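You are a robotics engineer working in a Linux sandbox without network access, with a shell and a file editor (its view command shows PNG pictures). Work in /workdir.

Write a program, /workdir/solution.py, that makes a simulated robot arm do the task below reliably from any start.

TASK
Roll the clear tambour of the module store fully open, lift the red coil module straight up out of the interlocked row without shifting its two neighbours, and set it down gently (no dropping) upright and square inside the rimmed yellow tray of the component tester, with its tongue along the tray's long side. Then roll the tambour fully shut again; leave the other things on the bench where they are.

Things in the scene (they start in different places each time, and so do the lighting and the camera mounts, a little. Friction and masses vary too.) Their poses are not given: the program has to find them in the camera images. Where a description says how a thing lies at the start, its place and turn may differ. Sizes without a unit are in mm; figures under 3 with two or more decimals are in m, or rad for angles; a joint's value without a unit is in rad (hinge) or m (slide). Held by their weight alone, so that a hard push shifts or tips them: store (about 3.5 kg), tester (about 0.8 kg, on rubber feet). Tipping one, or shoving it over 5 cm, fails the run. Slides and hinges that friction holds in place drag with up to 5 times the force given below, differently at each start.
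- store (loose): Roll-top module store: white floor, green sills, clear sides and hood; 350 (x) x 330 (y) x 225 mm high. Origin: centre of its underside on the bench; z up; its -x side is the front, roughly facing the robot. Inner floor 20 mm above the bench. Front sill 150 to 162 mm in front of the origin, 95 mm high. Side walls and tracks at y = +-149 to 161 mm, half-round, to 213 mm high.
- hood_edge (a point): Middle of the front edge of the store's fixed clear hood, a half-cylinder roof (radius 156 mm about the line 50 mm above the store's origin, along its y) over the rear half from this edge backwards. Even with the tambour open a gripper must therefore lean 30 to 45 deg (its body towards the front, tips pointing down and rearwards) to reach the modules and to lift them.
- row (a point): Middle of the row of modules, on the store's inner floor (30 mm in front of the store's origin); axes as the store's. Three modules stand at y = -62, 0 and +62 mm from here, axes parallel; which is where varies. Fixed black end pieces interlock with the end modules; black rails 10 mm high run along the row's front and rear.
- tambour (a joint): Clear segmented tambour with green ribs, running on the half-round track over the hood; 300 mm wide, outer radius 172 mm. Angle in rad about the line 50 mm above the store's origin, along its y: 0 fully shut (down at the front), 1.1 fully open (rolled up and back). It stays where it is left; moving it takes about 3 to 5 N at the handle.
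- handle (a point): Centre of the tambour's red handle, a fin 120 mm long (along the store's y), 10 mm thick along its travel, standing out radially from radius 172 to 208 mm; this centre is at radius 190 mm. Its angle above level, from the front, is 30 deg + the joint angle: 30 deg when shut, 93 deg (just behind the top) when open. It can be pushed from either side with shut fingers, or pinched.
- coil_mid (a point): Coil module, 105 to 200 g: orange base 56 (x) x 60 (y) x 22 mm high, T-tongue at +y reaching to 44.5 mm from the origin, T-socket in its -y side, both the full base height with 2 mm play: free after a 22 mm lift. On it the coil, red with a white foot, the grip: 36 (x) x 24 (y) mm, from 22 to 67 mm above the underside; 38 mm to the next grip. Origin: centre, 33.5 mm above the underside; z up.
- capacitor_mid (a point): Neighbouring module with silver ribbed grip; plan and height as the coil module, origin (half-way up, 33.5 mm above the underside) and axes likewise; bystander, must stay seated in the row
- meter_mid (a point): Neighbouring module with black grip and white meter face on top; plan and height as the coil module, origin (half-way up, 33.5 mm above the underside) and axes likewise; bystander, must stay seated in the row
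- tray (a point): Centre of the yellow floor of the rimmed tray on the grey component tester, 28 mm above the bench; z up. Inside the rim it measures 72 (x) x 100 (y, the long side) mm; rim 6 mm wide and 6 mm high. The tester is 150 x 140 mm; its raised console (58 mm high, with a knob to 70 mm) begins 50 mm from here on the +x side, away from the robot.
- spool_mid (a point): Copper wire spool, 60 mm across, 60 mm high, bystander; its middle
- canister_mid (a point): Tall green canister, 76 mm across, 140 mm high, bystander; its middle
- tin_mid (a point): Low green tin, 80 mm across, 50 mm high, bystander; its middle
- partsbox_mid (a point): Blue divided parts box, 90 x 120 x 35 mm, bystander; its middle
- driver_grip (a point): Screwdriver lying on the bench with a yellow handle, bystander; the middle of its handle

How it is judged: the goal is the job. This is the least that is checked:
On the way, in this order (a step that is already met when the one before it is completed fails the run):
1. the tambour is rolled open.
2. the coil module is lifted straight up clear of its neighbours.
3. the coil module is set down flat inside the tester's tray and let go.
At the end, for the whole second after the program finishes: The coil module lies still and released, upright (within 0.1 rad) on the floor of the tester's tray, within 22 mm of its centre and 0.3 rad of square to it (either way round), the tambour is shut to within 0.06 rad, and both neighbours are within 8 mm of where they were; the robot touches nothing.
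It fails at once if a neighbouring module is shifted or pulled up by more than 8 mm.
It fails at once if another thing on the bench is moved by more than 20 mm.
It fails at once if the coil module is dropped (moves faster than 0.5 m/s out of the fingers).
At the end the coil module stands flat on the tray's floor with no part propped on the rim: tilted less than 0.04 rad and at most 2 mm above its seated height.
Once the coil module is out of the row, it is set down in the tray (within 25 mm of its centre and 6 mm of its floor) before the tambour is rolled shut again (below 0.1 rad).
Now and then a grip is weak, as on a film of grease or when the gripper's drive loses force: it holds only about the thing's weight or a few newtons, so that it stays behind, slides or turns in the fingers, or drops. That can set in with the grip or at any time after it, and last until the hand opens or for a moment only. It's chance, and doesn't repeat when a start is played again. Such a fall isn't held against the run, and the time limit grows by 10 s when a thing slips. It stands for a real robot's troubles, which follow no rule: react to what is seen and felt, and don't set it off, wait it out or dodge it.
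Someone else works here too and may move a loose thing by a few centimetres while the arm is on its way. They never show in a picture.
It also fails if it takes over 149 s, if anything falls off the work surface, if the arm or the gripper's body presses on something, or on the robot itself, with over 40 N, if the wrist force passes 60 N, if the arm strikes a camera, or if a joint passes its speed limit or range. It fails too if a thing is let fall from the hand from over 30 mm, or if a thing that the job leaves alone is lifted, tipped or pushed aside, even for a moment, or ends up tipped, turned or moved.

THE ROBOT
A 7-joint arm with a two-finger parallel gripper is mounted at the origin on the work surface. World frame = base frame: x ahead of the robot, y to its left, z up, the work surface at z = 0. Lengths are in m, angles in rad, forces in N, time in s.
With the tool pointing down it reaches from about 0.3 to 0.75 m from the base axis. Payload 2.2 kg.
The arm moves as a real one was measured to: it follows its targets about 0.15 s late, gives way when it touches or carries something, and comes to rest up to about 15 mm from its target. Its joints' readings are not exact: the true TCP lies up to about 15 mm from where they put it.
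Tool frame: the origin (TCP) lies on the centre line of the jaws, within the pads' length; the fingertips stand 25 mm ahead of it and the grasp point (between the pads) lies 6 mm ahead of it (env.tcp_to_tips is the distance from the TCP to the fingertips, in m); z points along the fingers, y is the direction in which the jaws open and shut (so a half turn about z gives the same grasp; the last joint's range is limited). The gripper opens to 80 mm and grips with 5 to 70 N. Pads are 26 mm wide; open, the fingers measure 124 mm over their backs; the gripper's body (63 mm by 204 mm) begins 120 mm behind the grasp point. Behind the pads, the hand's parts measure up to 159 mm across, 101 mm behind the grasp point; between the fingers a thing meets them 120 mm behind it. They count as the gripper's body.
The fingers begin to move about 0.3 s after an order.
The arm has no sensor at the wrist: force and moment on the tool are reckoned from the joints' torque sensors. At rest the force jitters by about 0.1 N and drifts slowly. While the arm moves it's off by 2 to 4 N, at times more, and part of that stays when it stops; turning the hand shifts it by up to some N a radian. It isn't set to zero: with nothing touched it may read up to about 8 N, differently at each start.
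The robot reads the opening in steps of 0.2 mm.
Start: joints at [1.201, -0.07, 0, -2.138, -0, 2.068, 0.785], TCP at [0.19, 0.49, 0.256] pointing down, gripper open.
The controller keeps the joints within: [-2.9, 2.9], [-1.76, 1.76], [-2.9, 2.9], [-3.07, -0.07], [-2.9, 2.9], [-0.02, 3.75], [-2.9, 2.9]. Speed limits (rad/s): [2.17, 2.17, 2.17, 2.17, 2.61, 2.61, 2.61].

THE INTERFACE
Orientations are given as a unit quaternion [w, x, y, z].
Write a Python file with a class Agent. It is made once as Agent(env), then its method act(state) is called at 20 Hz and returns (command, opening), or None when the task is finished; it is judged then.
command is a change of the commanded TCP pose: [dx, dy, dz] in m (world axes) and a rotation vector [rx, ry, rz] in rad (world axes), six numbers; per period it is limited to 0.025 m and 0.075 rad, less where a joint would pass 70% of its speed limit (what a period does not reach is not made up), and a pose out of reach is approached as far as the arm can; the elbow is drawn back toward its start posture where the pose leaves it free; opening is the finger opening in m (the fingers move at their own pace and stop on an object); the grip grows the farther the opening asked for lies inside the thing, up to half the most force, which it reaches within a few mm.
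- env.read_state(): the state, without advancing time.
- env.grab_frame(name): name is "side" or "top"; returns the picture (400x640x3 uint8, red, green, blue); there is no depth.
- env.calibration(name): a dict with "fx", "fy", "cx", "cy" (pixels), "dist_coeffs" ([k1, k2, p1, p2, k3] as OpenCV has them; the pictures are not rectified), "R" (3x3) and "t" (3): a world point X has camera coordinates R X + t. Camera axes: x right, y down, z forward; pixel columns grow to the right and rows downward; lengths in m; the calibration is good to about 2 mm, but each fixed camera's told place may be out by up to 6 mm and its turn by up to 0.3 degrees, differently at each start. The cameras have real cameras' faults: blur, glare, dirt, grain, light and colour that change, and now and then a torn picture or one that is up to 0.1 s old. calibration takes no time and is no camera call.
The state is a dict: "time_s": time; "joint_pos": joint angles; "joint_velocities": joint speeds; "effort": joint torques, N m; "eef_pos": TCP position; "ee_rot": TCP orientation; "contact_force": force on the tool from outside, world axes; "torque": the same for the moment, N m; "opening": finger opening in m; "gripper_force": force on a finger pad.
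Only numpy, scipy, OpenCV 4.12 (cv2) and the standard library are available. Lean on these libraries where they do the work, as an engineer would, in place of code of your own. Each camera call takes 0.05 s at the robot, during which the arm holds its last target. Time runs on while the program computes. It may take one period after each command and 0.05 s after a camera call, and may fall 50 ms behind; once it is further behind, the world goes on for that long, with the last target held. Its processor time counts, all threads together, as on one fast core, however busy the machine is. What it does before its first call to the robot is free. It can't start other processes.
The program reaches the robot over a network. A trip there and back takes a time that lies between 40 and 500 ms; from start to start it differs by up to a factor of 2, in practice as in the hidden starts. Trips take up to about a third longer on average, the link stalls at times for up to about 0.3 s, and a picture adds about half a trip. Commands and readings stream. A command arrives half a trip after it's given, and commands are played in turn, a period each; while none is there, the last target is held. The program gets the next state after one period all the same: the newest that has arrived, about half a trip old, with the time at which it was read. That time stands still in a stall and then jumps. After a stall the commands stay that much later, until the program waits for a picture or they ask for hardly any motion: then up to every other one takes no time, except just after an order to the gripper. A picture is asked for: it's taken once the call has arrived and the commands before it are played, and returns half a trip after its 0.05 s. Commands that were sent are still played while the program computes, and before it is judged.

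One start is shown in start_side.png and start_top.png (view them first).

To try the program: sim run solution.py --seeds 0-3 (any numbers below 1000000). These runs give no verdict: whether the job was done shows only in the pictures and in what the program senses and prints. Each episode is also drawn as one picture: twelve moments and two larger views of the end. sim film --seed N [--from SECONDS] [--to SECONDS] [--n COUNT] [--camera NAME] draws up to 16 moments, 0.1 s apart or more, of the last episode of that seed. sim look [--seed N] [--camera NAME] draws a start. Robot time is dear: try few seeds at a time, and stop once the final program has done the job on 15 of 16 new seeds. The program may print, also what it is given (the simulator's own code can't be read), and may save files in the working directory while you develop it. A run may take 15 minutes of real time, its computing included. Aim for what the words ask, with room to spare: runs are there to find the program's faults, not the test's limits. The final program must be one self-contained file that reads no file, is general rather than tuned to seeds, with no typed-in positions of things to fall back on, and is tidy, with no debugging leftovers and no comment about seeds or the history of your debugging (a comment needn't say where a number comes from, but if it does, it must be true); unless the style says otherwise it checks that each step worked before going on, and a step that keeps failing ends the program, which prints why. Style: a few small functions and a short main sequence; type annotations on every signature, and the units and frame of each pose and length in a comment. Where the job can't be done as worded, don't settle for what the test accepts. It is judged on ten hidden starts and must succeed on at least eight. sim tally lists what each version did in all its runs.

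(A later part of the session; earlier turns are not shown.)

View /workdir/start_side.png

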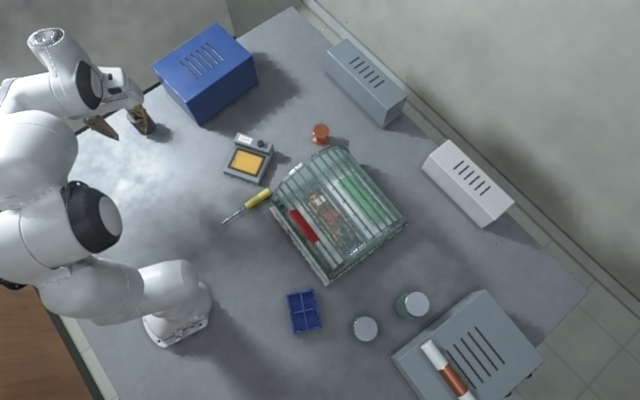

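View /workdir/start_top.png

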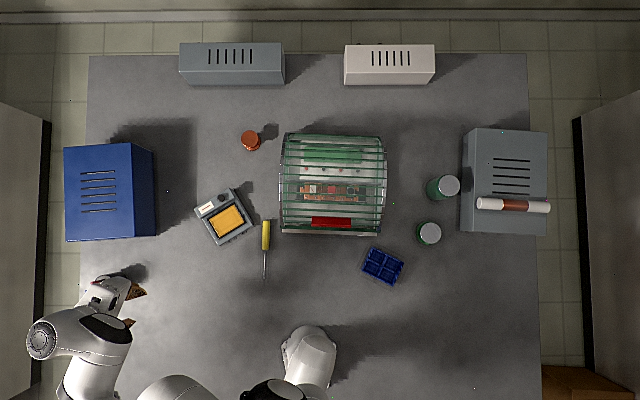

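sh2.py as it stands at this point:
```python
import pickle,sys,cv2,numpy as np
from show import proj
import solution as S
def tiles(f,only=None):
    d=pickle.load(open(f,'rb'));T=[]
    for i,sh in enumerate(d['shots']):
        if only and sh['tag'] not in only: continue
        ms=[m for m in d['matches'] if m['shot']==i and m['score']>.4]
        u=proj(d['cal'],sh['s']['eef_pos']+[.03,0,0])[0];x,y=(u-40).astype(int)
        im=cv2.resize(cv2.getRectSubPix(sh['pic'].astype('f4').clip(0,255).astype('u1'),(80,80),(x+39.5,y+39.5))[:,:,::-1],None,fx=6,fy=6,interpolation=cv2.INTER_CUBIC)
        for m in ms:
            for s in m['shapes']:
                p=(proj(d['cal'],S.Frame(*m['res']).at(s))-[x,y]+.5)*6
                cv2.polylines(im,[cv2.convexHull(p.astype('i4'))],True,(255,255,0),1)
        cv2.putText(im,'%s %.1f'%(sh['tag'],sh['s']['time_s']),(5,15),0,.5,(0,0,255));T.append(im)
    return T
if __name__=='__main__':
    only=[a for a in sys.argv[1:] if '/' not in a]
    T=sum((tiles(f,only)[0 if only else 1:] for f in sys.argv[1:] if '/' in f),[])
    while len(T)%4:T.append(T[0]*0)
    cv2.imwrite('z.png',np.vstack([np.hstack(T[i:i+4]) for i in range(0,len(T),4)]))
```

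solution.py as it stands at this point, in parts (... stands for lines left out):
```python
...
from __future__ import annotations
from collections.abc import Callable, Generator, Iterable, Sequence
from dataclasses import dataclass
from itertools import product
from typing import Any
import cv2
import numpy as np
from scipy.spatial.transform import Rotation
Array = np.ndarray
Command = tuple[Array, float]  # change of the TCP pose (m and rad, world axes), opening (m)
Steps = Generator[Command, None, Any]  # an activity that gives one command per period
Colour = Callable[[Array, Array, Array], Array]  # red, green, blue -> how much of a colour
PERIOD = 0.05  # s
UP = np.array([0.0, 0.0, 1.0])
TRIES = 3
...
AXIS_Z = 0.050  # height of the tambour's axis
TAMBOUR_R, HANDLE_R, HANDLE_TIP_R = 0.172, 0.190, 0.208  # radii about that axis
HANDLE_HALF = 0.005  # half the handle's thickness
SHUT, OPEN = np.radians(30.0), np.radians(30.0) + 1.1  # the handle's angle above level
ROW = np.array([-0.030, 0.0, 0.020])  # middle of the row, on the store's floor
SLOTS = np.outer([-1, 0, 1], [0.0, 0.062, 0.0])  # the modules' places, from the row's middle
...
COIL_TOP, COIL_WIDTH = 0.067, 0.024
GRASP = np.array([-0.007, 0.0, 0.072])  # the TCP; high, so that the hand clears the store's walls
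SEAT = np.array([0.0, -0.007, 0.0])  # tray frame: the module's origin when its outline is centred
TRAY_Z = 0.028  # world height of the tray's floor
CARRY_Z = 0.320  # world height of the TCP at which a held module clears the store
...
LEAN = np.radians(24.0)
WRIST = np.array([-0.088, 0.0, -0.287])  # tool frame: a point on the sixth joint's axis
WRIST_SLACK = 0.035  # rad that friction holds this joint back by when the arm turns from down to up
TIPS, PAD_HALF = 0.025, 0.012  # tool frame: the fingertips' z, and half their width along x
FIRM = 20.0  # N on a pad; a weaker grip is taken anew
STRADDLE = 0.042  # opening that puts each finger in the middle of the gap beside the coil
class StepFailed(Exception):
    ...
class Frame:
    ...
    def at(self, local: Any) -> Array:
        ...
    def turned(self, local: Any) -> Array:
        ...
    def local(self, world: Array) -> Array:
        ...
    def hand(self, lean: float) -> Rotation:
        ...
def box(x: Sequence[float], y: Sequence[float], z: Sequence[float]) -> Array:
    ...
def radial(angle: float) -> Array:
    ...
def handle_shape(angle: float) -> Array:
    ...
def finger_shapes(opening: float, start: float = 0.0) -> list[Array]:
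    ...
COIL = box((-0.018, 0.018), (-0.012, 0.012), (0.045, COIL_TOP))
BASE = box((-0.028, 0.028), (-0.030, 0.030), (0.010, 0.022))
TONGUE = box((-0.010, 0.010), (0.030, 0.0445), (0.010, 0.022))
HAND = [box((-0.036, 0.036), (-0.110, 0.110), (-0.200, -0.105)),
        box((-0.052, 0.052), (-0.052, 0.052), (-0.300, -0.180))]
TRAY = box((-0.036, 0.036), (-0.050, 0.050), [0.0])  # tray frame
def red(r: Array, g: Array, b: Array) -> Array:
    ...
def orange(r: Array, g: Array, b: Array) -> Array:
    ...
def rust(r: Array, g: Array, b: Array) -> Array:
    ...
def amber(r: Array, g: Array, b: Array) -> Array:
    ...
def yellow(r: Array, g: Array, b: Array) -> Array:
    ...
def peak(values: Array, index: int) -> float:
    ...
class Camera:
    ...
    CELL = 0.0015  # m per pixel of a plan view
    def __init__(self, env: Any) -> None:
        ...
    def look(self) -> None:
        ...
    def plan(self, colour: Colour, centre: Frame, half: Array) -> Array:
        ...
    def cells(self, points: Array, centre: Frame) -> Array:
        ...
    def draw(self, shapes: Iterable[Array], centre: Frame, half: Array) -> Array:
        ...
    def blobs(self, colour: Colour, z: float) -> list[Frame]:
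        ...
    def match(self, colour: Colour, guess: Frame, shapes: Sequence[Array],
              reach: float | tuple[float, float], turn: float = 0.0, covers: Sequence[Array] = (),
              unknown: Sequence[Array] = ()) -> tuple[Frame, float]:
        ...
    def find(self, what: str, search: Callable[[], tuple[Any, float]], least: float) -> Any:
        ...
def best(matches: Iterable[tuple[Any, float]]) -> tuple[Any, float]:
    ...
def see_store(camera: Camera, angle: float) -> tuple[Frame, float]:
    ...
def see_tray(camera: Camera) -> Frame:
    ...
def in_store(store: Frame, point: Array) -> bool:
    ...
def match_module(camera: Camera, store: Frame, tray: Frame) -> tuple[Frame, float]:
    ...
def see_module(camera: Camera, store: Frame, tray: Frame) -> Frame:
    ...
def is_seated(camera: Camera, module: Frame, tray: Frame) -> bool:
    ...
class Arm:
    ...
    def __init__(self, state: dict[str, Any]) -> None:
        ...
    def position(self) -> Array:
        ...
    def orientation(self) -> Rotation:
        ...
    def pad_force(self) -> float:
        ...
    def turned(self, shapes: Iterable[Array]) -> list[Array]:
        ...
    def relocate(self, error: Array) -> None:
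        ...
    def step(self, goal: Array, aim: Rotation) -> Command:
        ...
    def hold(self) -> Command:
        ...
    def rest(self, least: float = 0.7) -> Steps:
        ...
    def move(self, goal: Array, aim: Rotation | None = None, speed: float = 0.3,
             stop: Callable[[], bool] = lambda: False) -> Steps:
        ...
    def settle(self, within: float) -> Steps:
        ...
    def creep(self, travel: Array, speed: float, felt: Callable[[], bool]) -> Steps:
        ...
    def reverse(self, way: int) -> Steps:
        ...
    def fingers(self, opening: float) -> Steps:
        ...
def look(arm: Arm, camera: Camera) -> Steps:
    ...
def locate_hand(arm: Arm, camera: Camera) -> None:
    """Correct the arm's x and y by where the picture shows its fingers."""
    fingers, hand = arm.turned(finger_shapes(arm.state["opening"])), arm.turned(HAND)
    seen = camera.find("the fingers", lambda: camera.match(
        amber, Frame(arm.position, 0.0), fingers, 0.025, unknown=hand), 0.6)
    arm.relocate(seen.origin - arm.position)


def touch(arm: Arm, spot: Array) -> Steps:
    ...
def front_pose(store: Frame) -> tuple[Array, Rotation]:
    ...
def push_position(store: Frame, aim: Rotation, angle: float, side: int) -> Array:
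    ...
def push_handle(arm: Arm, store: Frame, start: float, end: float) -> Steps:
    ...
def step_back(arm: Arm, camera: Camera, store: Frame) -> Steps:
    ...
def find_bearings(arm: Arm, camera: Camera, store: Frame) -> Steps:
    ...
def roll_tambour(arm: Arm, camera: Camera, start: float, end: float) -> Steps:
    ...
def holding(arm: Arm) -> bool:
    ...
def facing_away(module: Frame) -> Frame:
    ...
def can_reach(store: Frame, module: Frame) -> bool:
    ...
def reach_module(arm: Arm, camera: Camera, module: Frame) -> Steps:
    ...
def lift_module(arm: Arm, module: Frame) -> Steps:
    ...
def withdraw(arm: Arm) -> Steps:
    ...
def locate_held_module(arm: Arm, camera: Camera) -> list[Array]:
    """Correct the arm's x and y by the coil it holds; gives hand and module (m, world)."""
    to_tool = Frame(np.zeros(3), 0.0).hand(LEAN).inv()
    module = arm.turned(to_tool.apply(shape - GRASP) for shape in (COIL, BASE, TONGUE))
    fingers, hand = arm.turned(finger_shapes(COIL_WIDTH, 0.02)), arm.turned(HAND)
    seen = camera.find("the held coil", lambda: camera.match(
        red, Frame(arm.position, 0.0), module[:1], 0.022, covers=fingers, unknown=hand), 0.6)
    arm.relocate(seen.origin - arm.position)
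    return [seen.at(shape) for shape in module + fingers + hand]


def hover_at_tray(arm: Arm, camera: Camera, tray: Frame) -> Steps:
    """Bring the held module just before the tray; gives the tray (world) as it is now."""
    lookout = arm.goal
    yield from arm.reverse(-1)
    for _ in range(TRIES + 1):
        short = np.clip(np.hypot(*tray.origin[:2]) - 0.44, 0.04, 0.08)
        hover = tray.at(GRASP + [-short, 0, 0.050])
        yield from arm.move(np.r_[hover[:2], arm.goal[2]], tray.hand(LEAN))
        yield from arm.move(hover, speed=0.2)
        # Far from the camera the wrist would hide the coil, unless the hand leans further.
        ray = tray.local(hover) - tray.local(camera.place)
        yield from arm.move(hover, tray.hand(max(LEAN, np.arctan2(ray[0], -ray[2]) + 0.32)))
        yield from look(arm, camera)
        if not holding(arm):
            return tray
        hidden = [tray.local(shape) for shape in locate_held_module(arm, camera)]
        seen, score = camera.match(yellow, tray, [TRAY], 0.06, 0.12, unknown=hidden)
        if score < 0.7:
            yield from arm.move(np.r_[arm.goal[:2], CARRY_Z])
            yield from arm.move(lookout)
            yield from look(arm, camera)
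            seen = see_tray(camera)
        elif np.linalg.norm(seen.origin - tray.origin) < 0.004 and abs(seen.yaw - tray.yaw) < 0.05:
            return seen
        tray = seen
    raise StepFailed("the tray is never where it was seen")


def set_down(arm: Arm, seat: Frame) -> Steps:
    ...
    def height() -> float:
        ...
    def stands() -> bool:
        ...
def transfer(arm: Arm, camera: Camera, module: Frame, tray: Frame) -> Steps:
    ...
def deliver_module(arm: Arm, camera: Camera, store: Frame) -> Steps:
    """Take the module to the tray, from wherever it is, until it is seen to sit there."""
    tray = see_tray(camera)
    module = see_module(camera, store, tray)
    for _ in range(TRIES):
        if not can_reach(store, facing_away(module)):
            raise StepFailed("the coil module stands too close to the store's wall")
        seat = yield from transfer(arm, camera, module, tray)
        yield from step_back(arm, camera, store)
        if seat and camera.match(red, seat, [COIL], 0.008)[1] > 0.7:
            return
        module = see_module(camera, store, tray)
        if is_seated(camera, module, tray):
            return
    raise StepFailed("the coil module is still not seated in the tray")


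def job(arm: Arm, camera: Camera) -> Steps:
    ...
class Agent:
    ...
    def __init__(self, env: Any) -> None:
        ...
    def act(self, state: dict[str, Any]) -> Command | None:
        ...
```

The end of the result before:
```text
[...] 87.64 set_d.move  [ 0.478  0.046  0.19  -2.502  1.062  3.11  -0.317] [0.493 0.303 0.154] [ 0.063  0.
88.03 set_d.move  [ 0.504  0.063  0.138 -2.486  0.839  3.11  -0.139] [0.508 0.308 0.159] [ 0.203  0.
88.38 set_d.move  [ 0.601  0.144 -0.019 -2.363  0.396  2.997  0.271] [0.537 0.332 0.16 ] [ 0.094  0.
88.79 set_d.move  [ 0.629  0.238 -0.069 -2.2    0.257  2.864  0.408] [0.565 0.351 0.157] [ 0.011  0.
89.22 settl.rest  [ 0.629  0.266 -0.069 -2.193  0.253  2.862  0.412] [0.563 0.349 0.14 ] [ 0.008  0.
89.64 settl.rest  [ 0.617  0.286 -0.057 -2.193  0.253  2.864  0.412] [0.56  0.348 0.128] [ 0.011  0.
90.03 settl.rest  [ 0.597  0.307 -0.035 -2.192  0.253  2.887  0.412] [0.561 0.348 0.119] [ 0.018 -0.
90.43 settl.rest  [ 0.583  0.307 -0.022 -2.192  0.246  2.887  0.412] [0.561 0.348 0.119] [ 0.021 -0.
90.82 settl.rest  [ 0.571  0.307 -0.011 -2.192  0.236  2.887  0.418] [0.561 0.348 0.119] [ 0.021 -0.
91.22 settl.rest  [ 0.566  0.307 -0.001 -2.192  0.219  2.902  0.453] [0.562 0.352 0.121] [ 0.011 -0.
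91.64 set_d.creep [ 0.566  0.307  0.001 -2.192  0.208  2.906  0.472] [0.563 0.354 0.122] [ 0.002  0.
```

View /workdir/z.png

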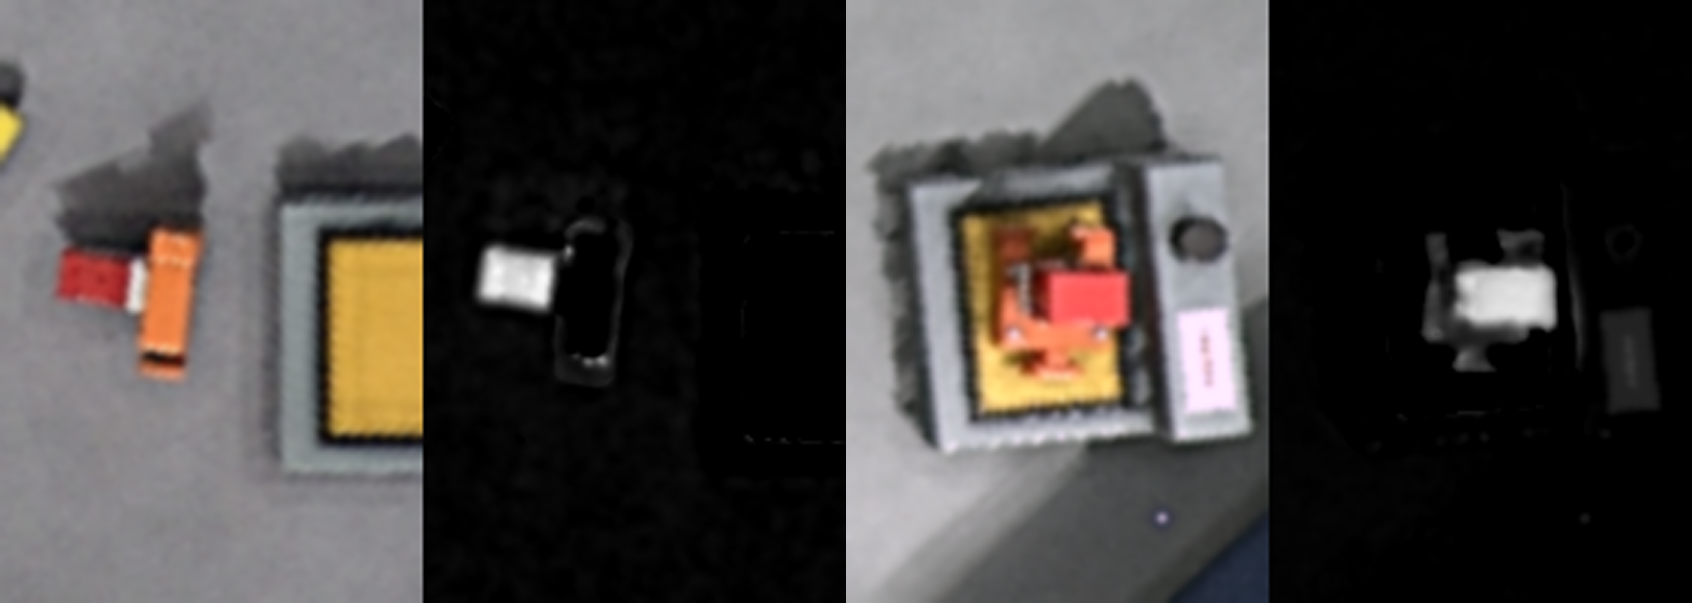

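```bash
cd /workdir; python3 - <<'E'
s=open('solution.py').read()
def rep(a,b):
    global s
    assert s.count(a)==1,(a,s.count(a));s=s.replace(a,b)
rep("-ray[2]) + 0.32)","-ray[2]) + 0.27)")
rep('''        if seat and camera.match(red, seat, [COIL], 0.008)[1] > 0.7:
            return
''','''        if seat is not None:
            seen, score = camera.match(red, seat, [COIL], 0.012)
            miss = np.abs(seat.local(seen.origin)).max()
            if score > 0.7 and miss < 0.008:
                print(f"module on the tray's floor, {miss * 1000:.1f} mm from its seat")
                return
''')
rep('''        if is_seated(camera, module, tray):
''','''        if is_seated(camera, module, tray):
            print("module seen inside the tray's rim")
''')
open('solution.py','w').write(s)
E
sed -n 305,400p solution.py; awk 'length>100' solution.py; sim run solution.py --seeds 200-203
```

```text
    """The coil module's frame (world)."""
    return camera.find("the coil module upright", lambda: match_module(camera, store, tray), 0.65)


def is_seated(camera: Camera, module: Frame, tray: Frame) -> bool:
    """Whether the module's whole outline lies inside the rim of the tray."""
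    if np.linalg.norm(module.origin - tray.origin) > 0.08:
        return False
    guess = Frame(module.at(-SEAT), tray.yaw)
    parts = [guess.local(module.at(shape)) for shape in (BASE, TONGUE, COIL)]
    tray, score = camera.match(yellow, guess, [TRAY], 0.02, unknown=parts)
    room = TRAY.max(axis=0) - np.abs(tray.local(module.at(np.vstack([BASE, TONGUE])))).max(axis=0)
    return score > 0.5 and room[:2].min() > 0


# ---------------------------------------------------------------- moving


class Arm:
    """Motions of the TCP in the world frame."""

    def __init__(self, state: dict[str, Any]) -> None:
        self.state = state
        self.bias = np.zeros(3)  # m, world: the true TCP less the one the joints report
        self.goal, self.aim = self.position, self.orientation  # where the TCP is meant to be
        self.opening = 0.0  # m, as ordered

    @property
    def position(self) -> Array:
        """The TCP's position (m, world)."""
        return self.state["eef_pos"] + self.bias

    @property
    def orientation(self) -> Rotation:
        """The tool's orientation (world)."""
        return Rotation.from_quat(self.state["ee_rot"], scalar_first=True)

    @property
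    def pad_force(self) -> float:
        """Force on a finger (N): half of what presses on the two."""
        return self.state["gripper_force"]

    def turned(self, shapes: Iterable[Array]) -> list[Array]:
        """Shapes given in the tool frame (m), as offsets from the TCP along the world's axes."""
        return [self.orientation.apply(shape) for shape in shapes]

    def relocate(self, error: Array) -> None:
        """Take note that the TCP is `error` (m, world) from where it was thought to be."""
        self.bias = self.bias + error
        self.goal = self.goal + error

    def step(self, goal: Array, aim: Rotation) -> Command:
        """The command that takes the TCP on to a pose (m, world) in one period."""
        if np.linalg.norm(self.state["contact_force"]) > 32:
            raise StepFailed("the arm has run into something")
        change = np.r_[goal - self.goal, (aim * self.aim.inv()).as_rotvec()]
        self.goal, self.aim = goal, aim
        return change, self.opening

    def hold(self) -> Command:
        """The command that changes nothing."""
        return np.zeros(6), self.opening

    def rest(self, least: float = 0.7) -> Steps:
        """Hold the target for `least` seconds, and then until the TCP and the fingers are still."""
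        trail = []
        while len(trail) * PERIOD < least + 1.5:
            trail.append(np.r_[self.state["time_s"], self.position, self.state["opening"]])
            if len(trail) * PERIOD > least:
                elapsed, *moved = trail[-1] - trail[-4]
                if np.linalg.norm(moved) < 0.004 * elapsed:
                    return
            yield self.hold()

    def move(self, goal: Array, aim: Rotation | None = None, speed: float = 0.3,
             stop: Callable[[], bool] = lambda: False) -> Steps:
        """Go straight to a pose (m, world) at up to `speed` (m/s); False if `stop` ends it."""
        start, facing = self.goal, self.aim
        turn = ((facing if aim is None else aim) * facing.inv()).as_rotvec()
        seconds = 1.5 * max(np.linalg.norm(goal - start) / speed, np.linalg.norm(turn) / 0.6)
        for time in np.linspace(0, 1, int(seconds / PERIOD) + 6)[1:]:
            if stop():
                return False
            share = time * time * (3 - 2 * time)
            yield self.step(start + share * (goal - start),
                            Rotation.from_rotvec(share * turn) * facing)
        return True

    def settle(self, within: float) -> Steps:
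        """Work off the distance (m) by which the arm comes to rest short of its goal."""
        for _ in range(TRIES):
            yield from self.rest()
            goal, aim = self.goal, self.aim
            if (np.linalg.norm(goal - self.position) < within
                    and (aim * self.orientation.inv()).magnitude() < 8 * within):
                return
seed 200: ran (89.79 s, 0.12 s of it while the program computed)
  peaks (forces smoothed over 0.04 s; joint_speed as a share of its limit): {'wrist_N': 8.77, 'joint_speed': 0.38}
  printed:
    tambour at 1.105 rad
    module on the tray's floor, 2.3 mm from its seat
    tambour at -0.008 rad
    done
seed 201: ran (95.07 s, 0.13 s of it while the program computed)
  peaks (forces smoothed over 0.04 s; joint_speed as a share of its limit): {'wrist_N': 10.36, 'joint_speed': 0.36}
  printed:
    tambour at 1.102 rad
    module on the tray's floor, 2.8 mm from its seat
    tambour at 0.004 rad
    done
seed 202: ran (97.07 s, 0.13 s of it while the program computed)
  peaks (forces smoothed over 0.04 s; joint_speed as a share of its limit): {'wrist_N': 8.81, 'joint_speed': 0.39}
  printed:
    tambour at 1.105 rad
    module on the tray's floor, 6.4 mm from its seat
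    tambour at -0.002 rad
    done
seed 203: ran (90.71 s, 0.12 s of it while the program computed)
  peaks (forces smoothed over 0.04 s; joint_speed as a share of its limit): {'wrist_N': 11.82, 'joint_speed': 0.43}; upsets: ['tester was moved 23 mm at 52.8 s']
  printed:
    tambour at 1.111 rad
    module on the tray's floor, 2.0 mm from its seat
    tambour at -0.038 rad
    done
seed 200 drawn, picture: /workdir/pics/film_38_200.png
seed 201 drawn, picture: /workdir/pics/film_38_201.png
seed 202 drawn, picture: /workdir/pics/film_38_202.png
seed 203 drawn, picture: /workdir/pics/film_38_203.png
4 run
```

```bash
cd /workdir; cat > ends.py <<'E'
import cv2,sys,glob,numpy as np,os
T=[]
for s in sys.argv[1:]:
    im=cv2.imread(max(glob.glob('pics/film_*_%s.png'%s),key=os.path.getmtime))[675+90:675+290,80:440]
    im=cv2.resize(im,None,fx=2.6,fy=2.6,interpolation=cv2.INTER_CUBIC);cv2.putText(im,s,(5,25),0,.8,(0,255,255),2);T.append(im)
cv2.imwrite('z.png',np.vstack([np.hstack(T[i:i+2]) for i in range(0,len(T),2)]))
E
sim run solution.py --seeds 204-207 | grep -v drawn; python3 ends.py 200 201 202 203 204 205 206 207; sim tally | tail -2
```

View /workdir/z.png

```text
seed 204: ran (93.87 s, 0.12 s of it while the program computed)
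  peaks (forces smoothed over 0.04 s; joint_speed as a share of its limit): {'wrist_N': 10.68, 'joint_speed': 0.38}
  printed:
    tambour at 1.102 rad
    module on the tray's floor, 6.2 mm from its seat
    tambour at 0.001 rad
    done
seed 205: ran (89.99 s, 0.12 s of it while the program computed)
  peaks (forces smoothed over 0.04 s; joint_speed as a share of its limit): {'wrist_N': 7.85, 'joint_speed': 0.41}; upsets: ['tester was moved 21 mm at 51.5 s']
  printed:
    tambour at 1.102 rad
    module on the tray's floor, 6.6 mm from its seat
    tambour at -0.002 rad
    done
seed 206: ran (93.16 s, 0.12 s of it while the program computed)
  peaks (forces smoothed over 0.04 s; joint_speed as a share of its limit): {'wrist_N': 9.04, 'joint_speed': 0.38}; upsets: ['tester was moved 22 mm at 53.8 s']
  printed:
    tambour at 1.108 rad
    module on the tray's floor, 4.0 mm from its seat
    tambour at 0.025 rad
    done
seed 207: ran (85.9 s, 0.12 s of it while the program computed)
  peaks (forces smoothed over 0.04 s; joint_speed as a share of its limit): {'wrist_N': 8.46, 'joint_speed': 0.42}; upsets: ['tester was moved 16 mm at 2.7 s']
  printed:
    tambour at 1.108 rad
    module on the tray's floor, 5.0 mm from its seat
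    tambour at -0.011 rad
    done
4 run
version 14, inj_drop2.py: 1 runs, on seeds 107; peak wrist force 11 N, highest fall 28 mm, largest shift of a thing to be left alone 1 mm
version 15, solution.py as it stands: 8 runs, on seeds 200-207; peak wrist force 12 N, highest fall 0 mm, largest shift of a thing to be left alone 2 mm
```

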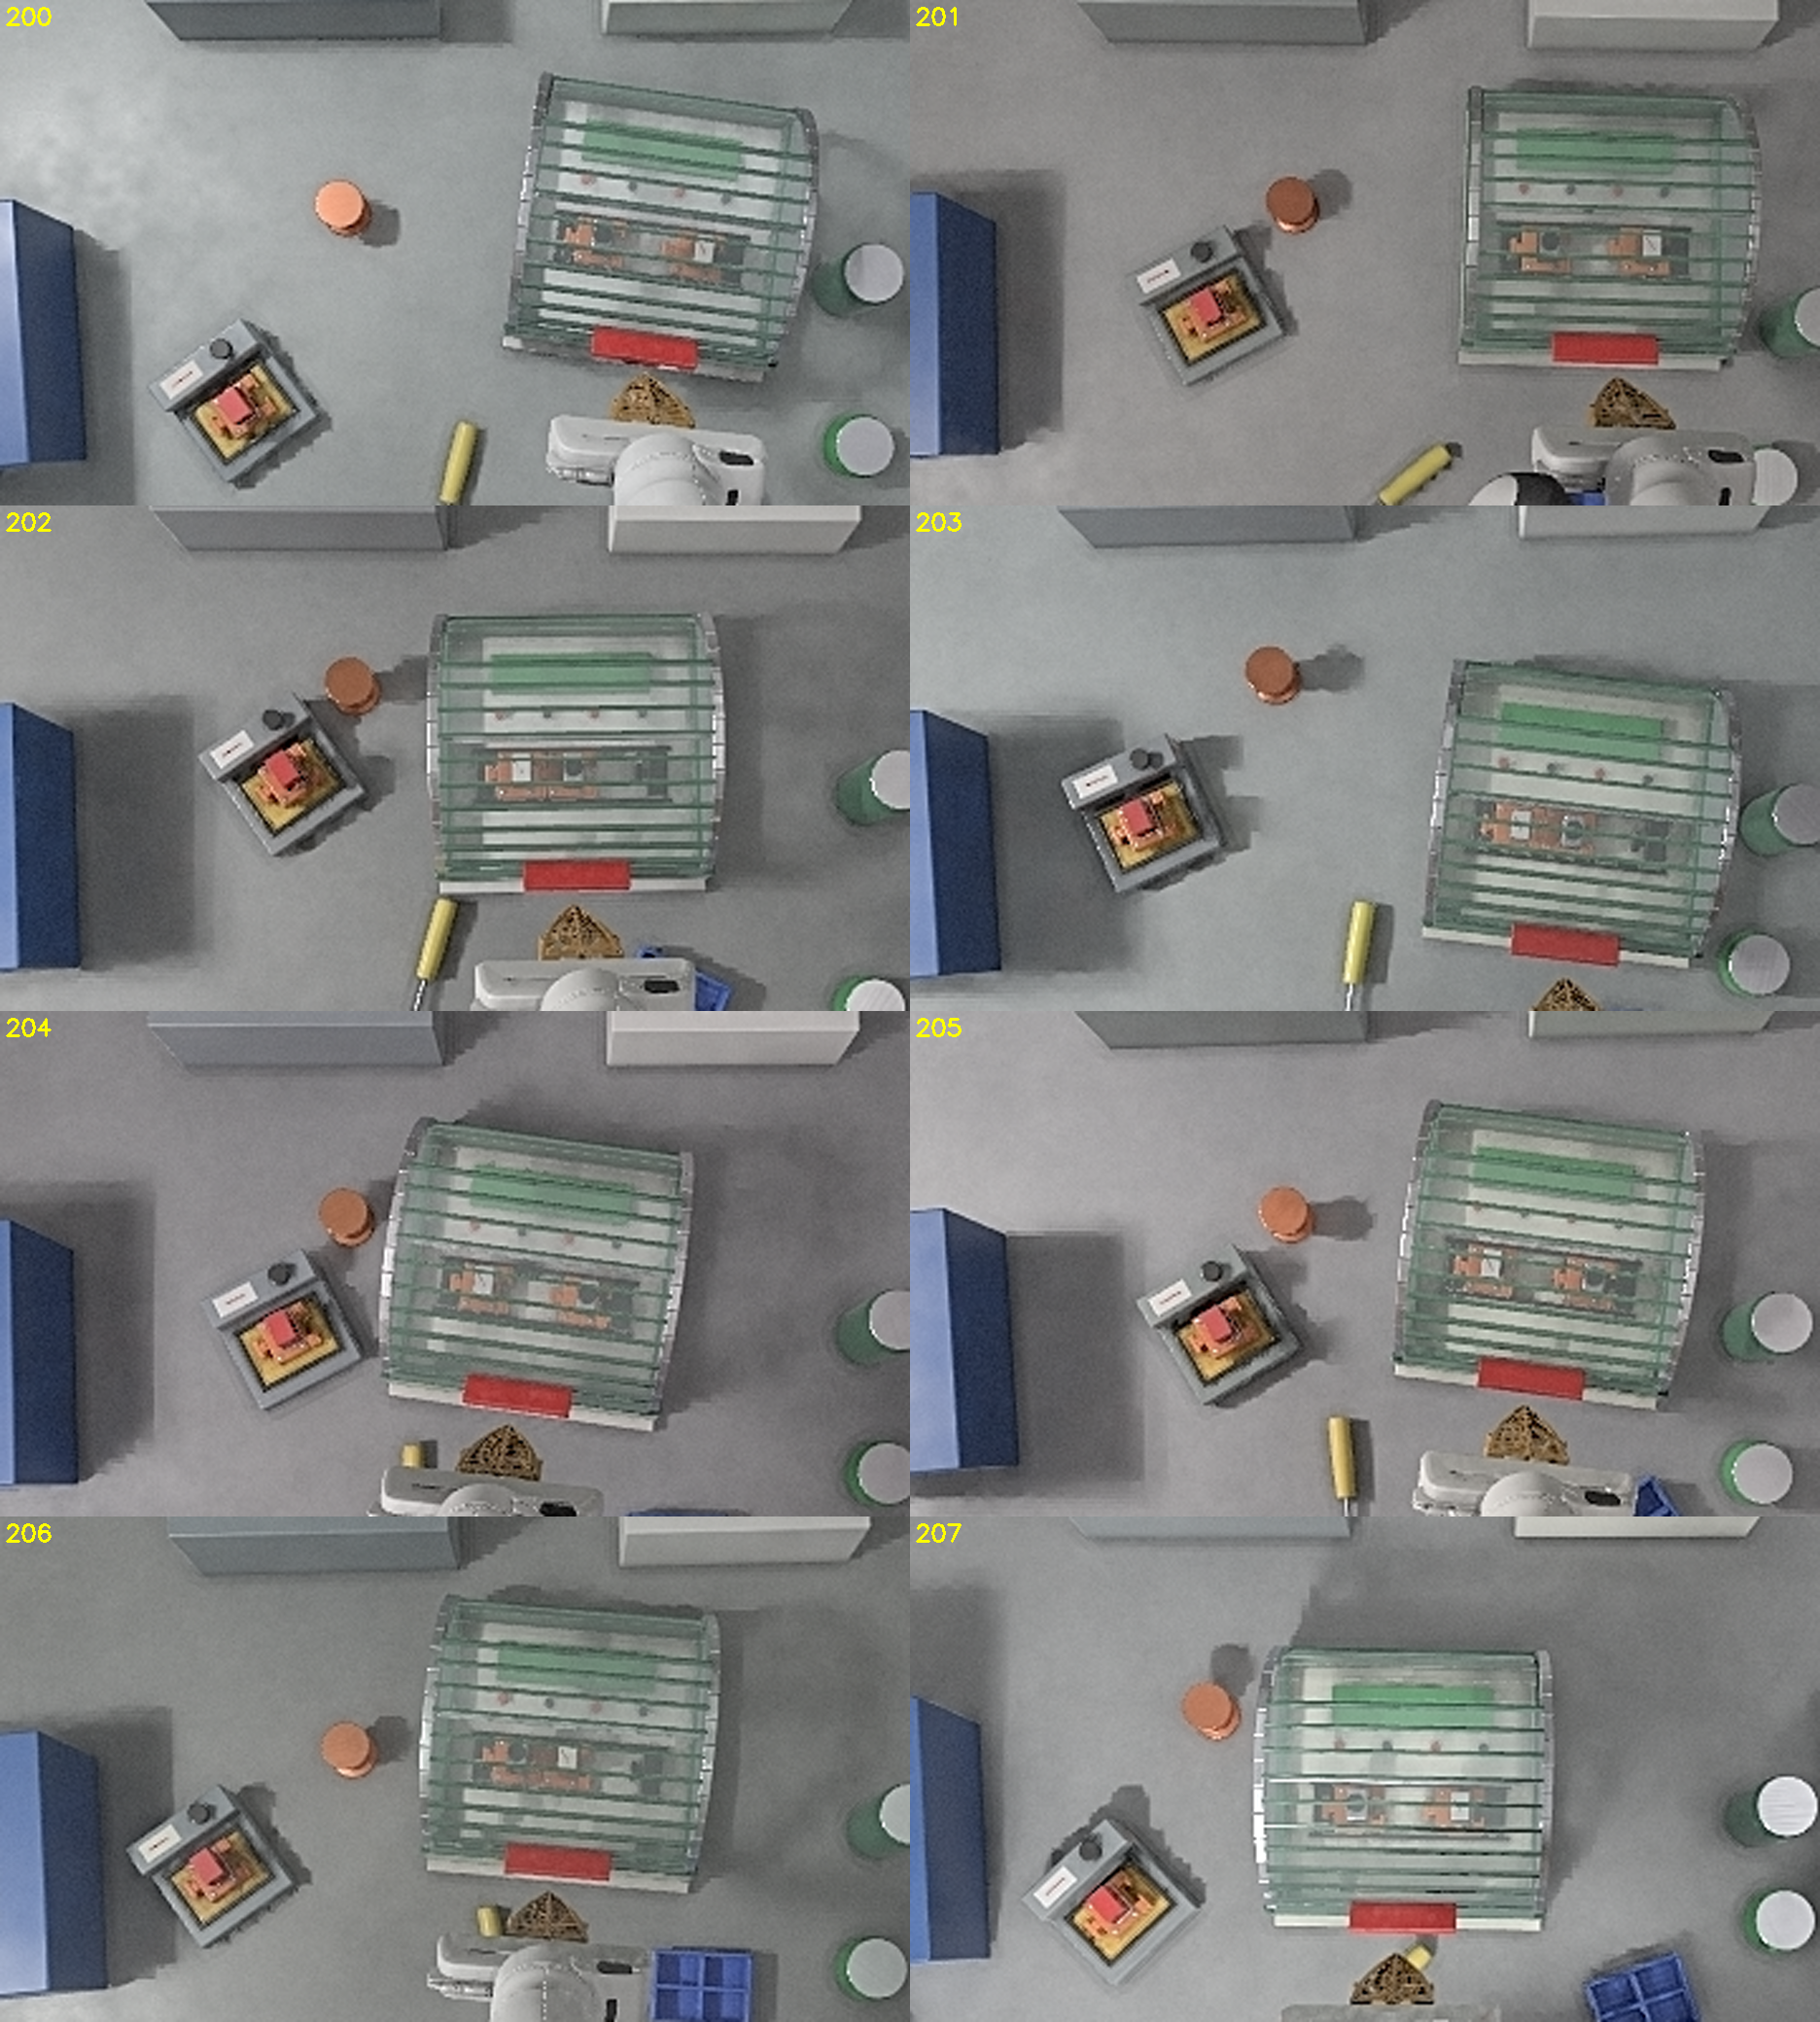

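```bash
cd /workdir; cat > inj2.py <<'E'

_cr=Arm.creep;_lk=Camera.look
def _l2(self): _cur['c']=self;_lk(self)
Camera.look=_l2
def _c2(self,travel,speed,felt):
    if speed==.008:
        b=self.bias;g=self.goal;yield from look(self,_cur['c']);locate_held_module(self,_cur['c']);print('low bias change',((self.bias-b)*1e3).round(1));self.bias=b;self.goal=g
    return (yield from _cr(self,travel,speed,felt))
Arm.creep=_c2
E
(cat solution.py dbg_tail.py inj2.py) | sed 's/_STOP=147/_STOP=79/; s/\[COIL\], 0.012)/[COIL], 0.012); print("final", seat.local(seen.origin), seat.yaw)/; s/unknown=hand), 0.6)/unknown=hand), 0.3)/' > dbg.py; sim run dbg.py --seeds 204-205 > last.txt; grep -A1 -e held -e low -e final -e data last.txt; python3 sh2.py $(grep data/r last.txt); mv z.png z2.png;  python3 plot.py $(grep data/r last.txt | tail -1) 44 72
```

View /workdir/z2.png

View /workdir/z.png

```text
       56.6 the held coil          0.87 [483.2 219.2 147.2] 0.0
            bias [-5.  -4.4 -6.4]
       61.8 the held coil          0.88 [553.7 254.3 115.2] 0.0
            bias [-5.4 -4.8 -6.4]
    low bias change [-0.5 -0.5  0. ]
    final [0.00766671 0.00063952 0.        ] 0.4937370164552527
    module on the tray's floor, 7.7 mm from its seat
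--
    data/r216139978.pkl
seed 205: ran (80.67 s, 0.49 s of it while the program computed)
--
       53.3 the held coil          0.94 [463.  235.2 147.3] 0.0
            bias [-7.5  1.7 -6.8]
       55.2 the held coil          0.92 [466.5 225.3 145.7] 0.0
            bias [-7.4  2.5 -6.8]
       59.9 the held coil          0.98 [536.5 258.4 115.4] 0.0
            bias [-4.4  3.2 -6.8]
    low bias change [3.  0.7 0. ]
       71.3 the coil module upright 0.91 [544.6 263.9  28. ] 0.531
--
    data/r216142456.pkl
seed 204 drawn, picture: /workdir/pics/film_44_204.png
```

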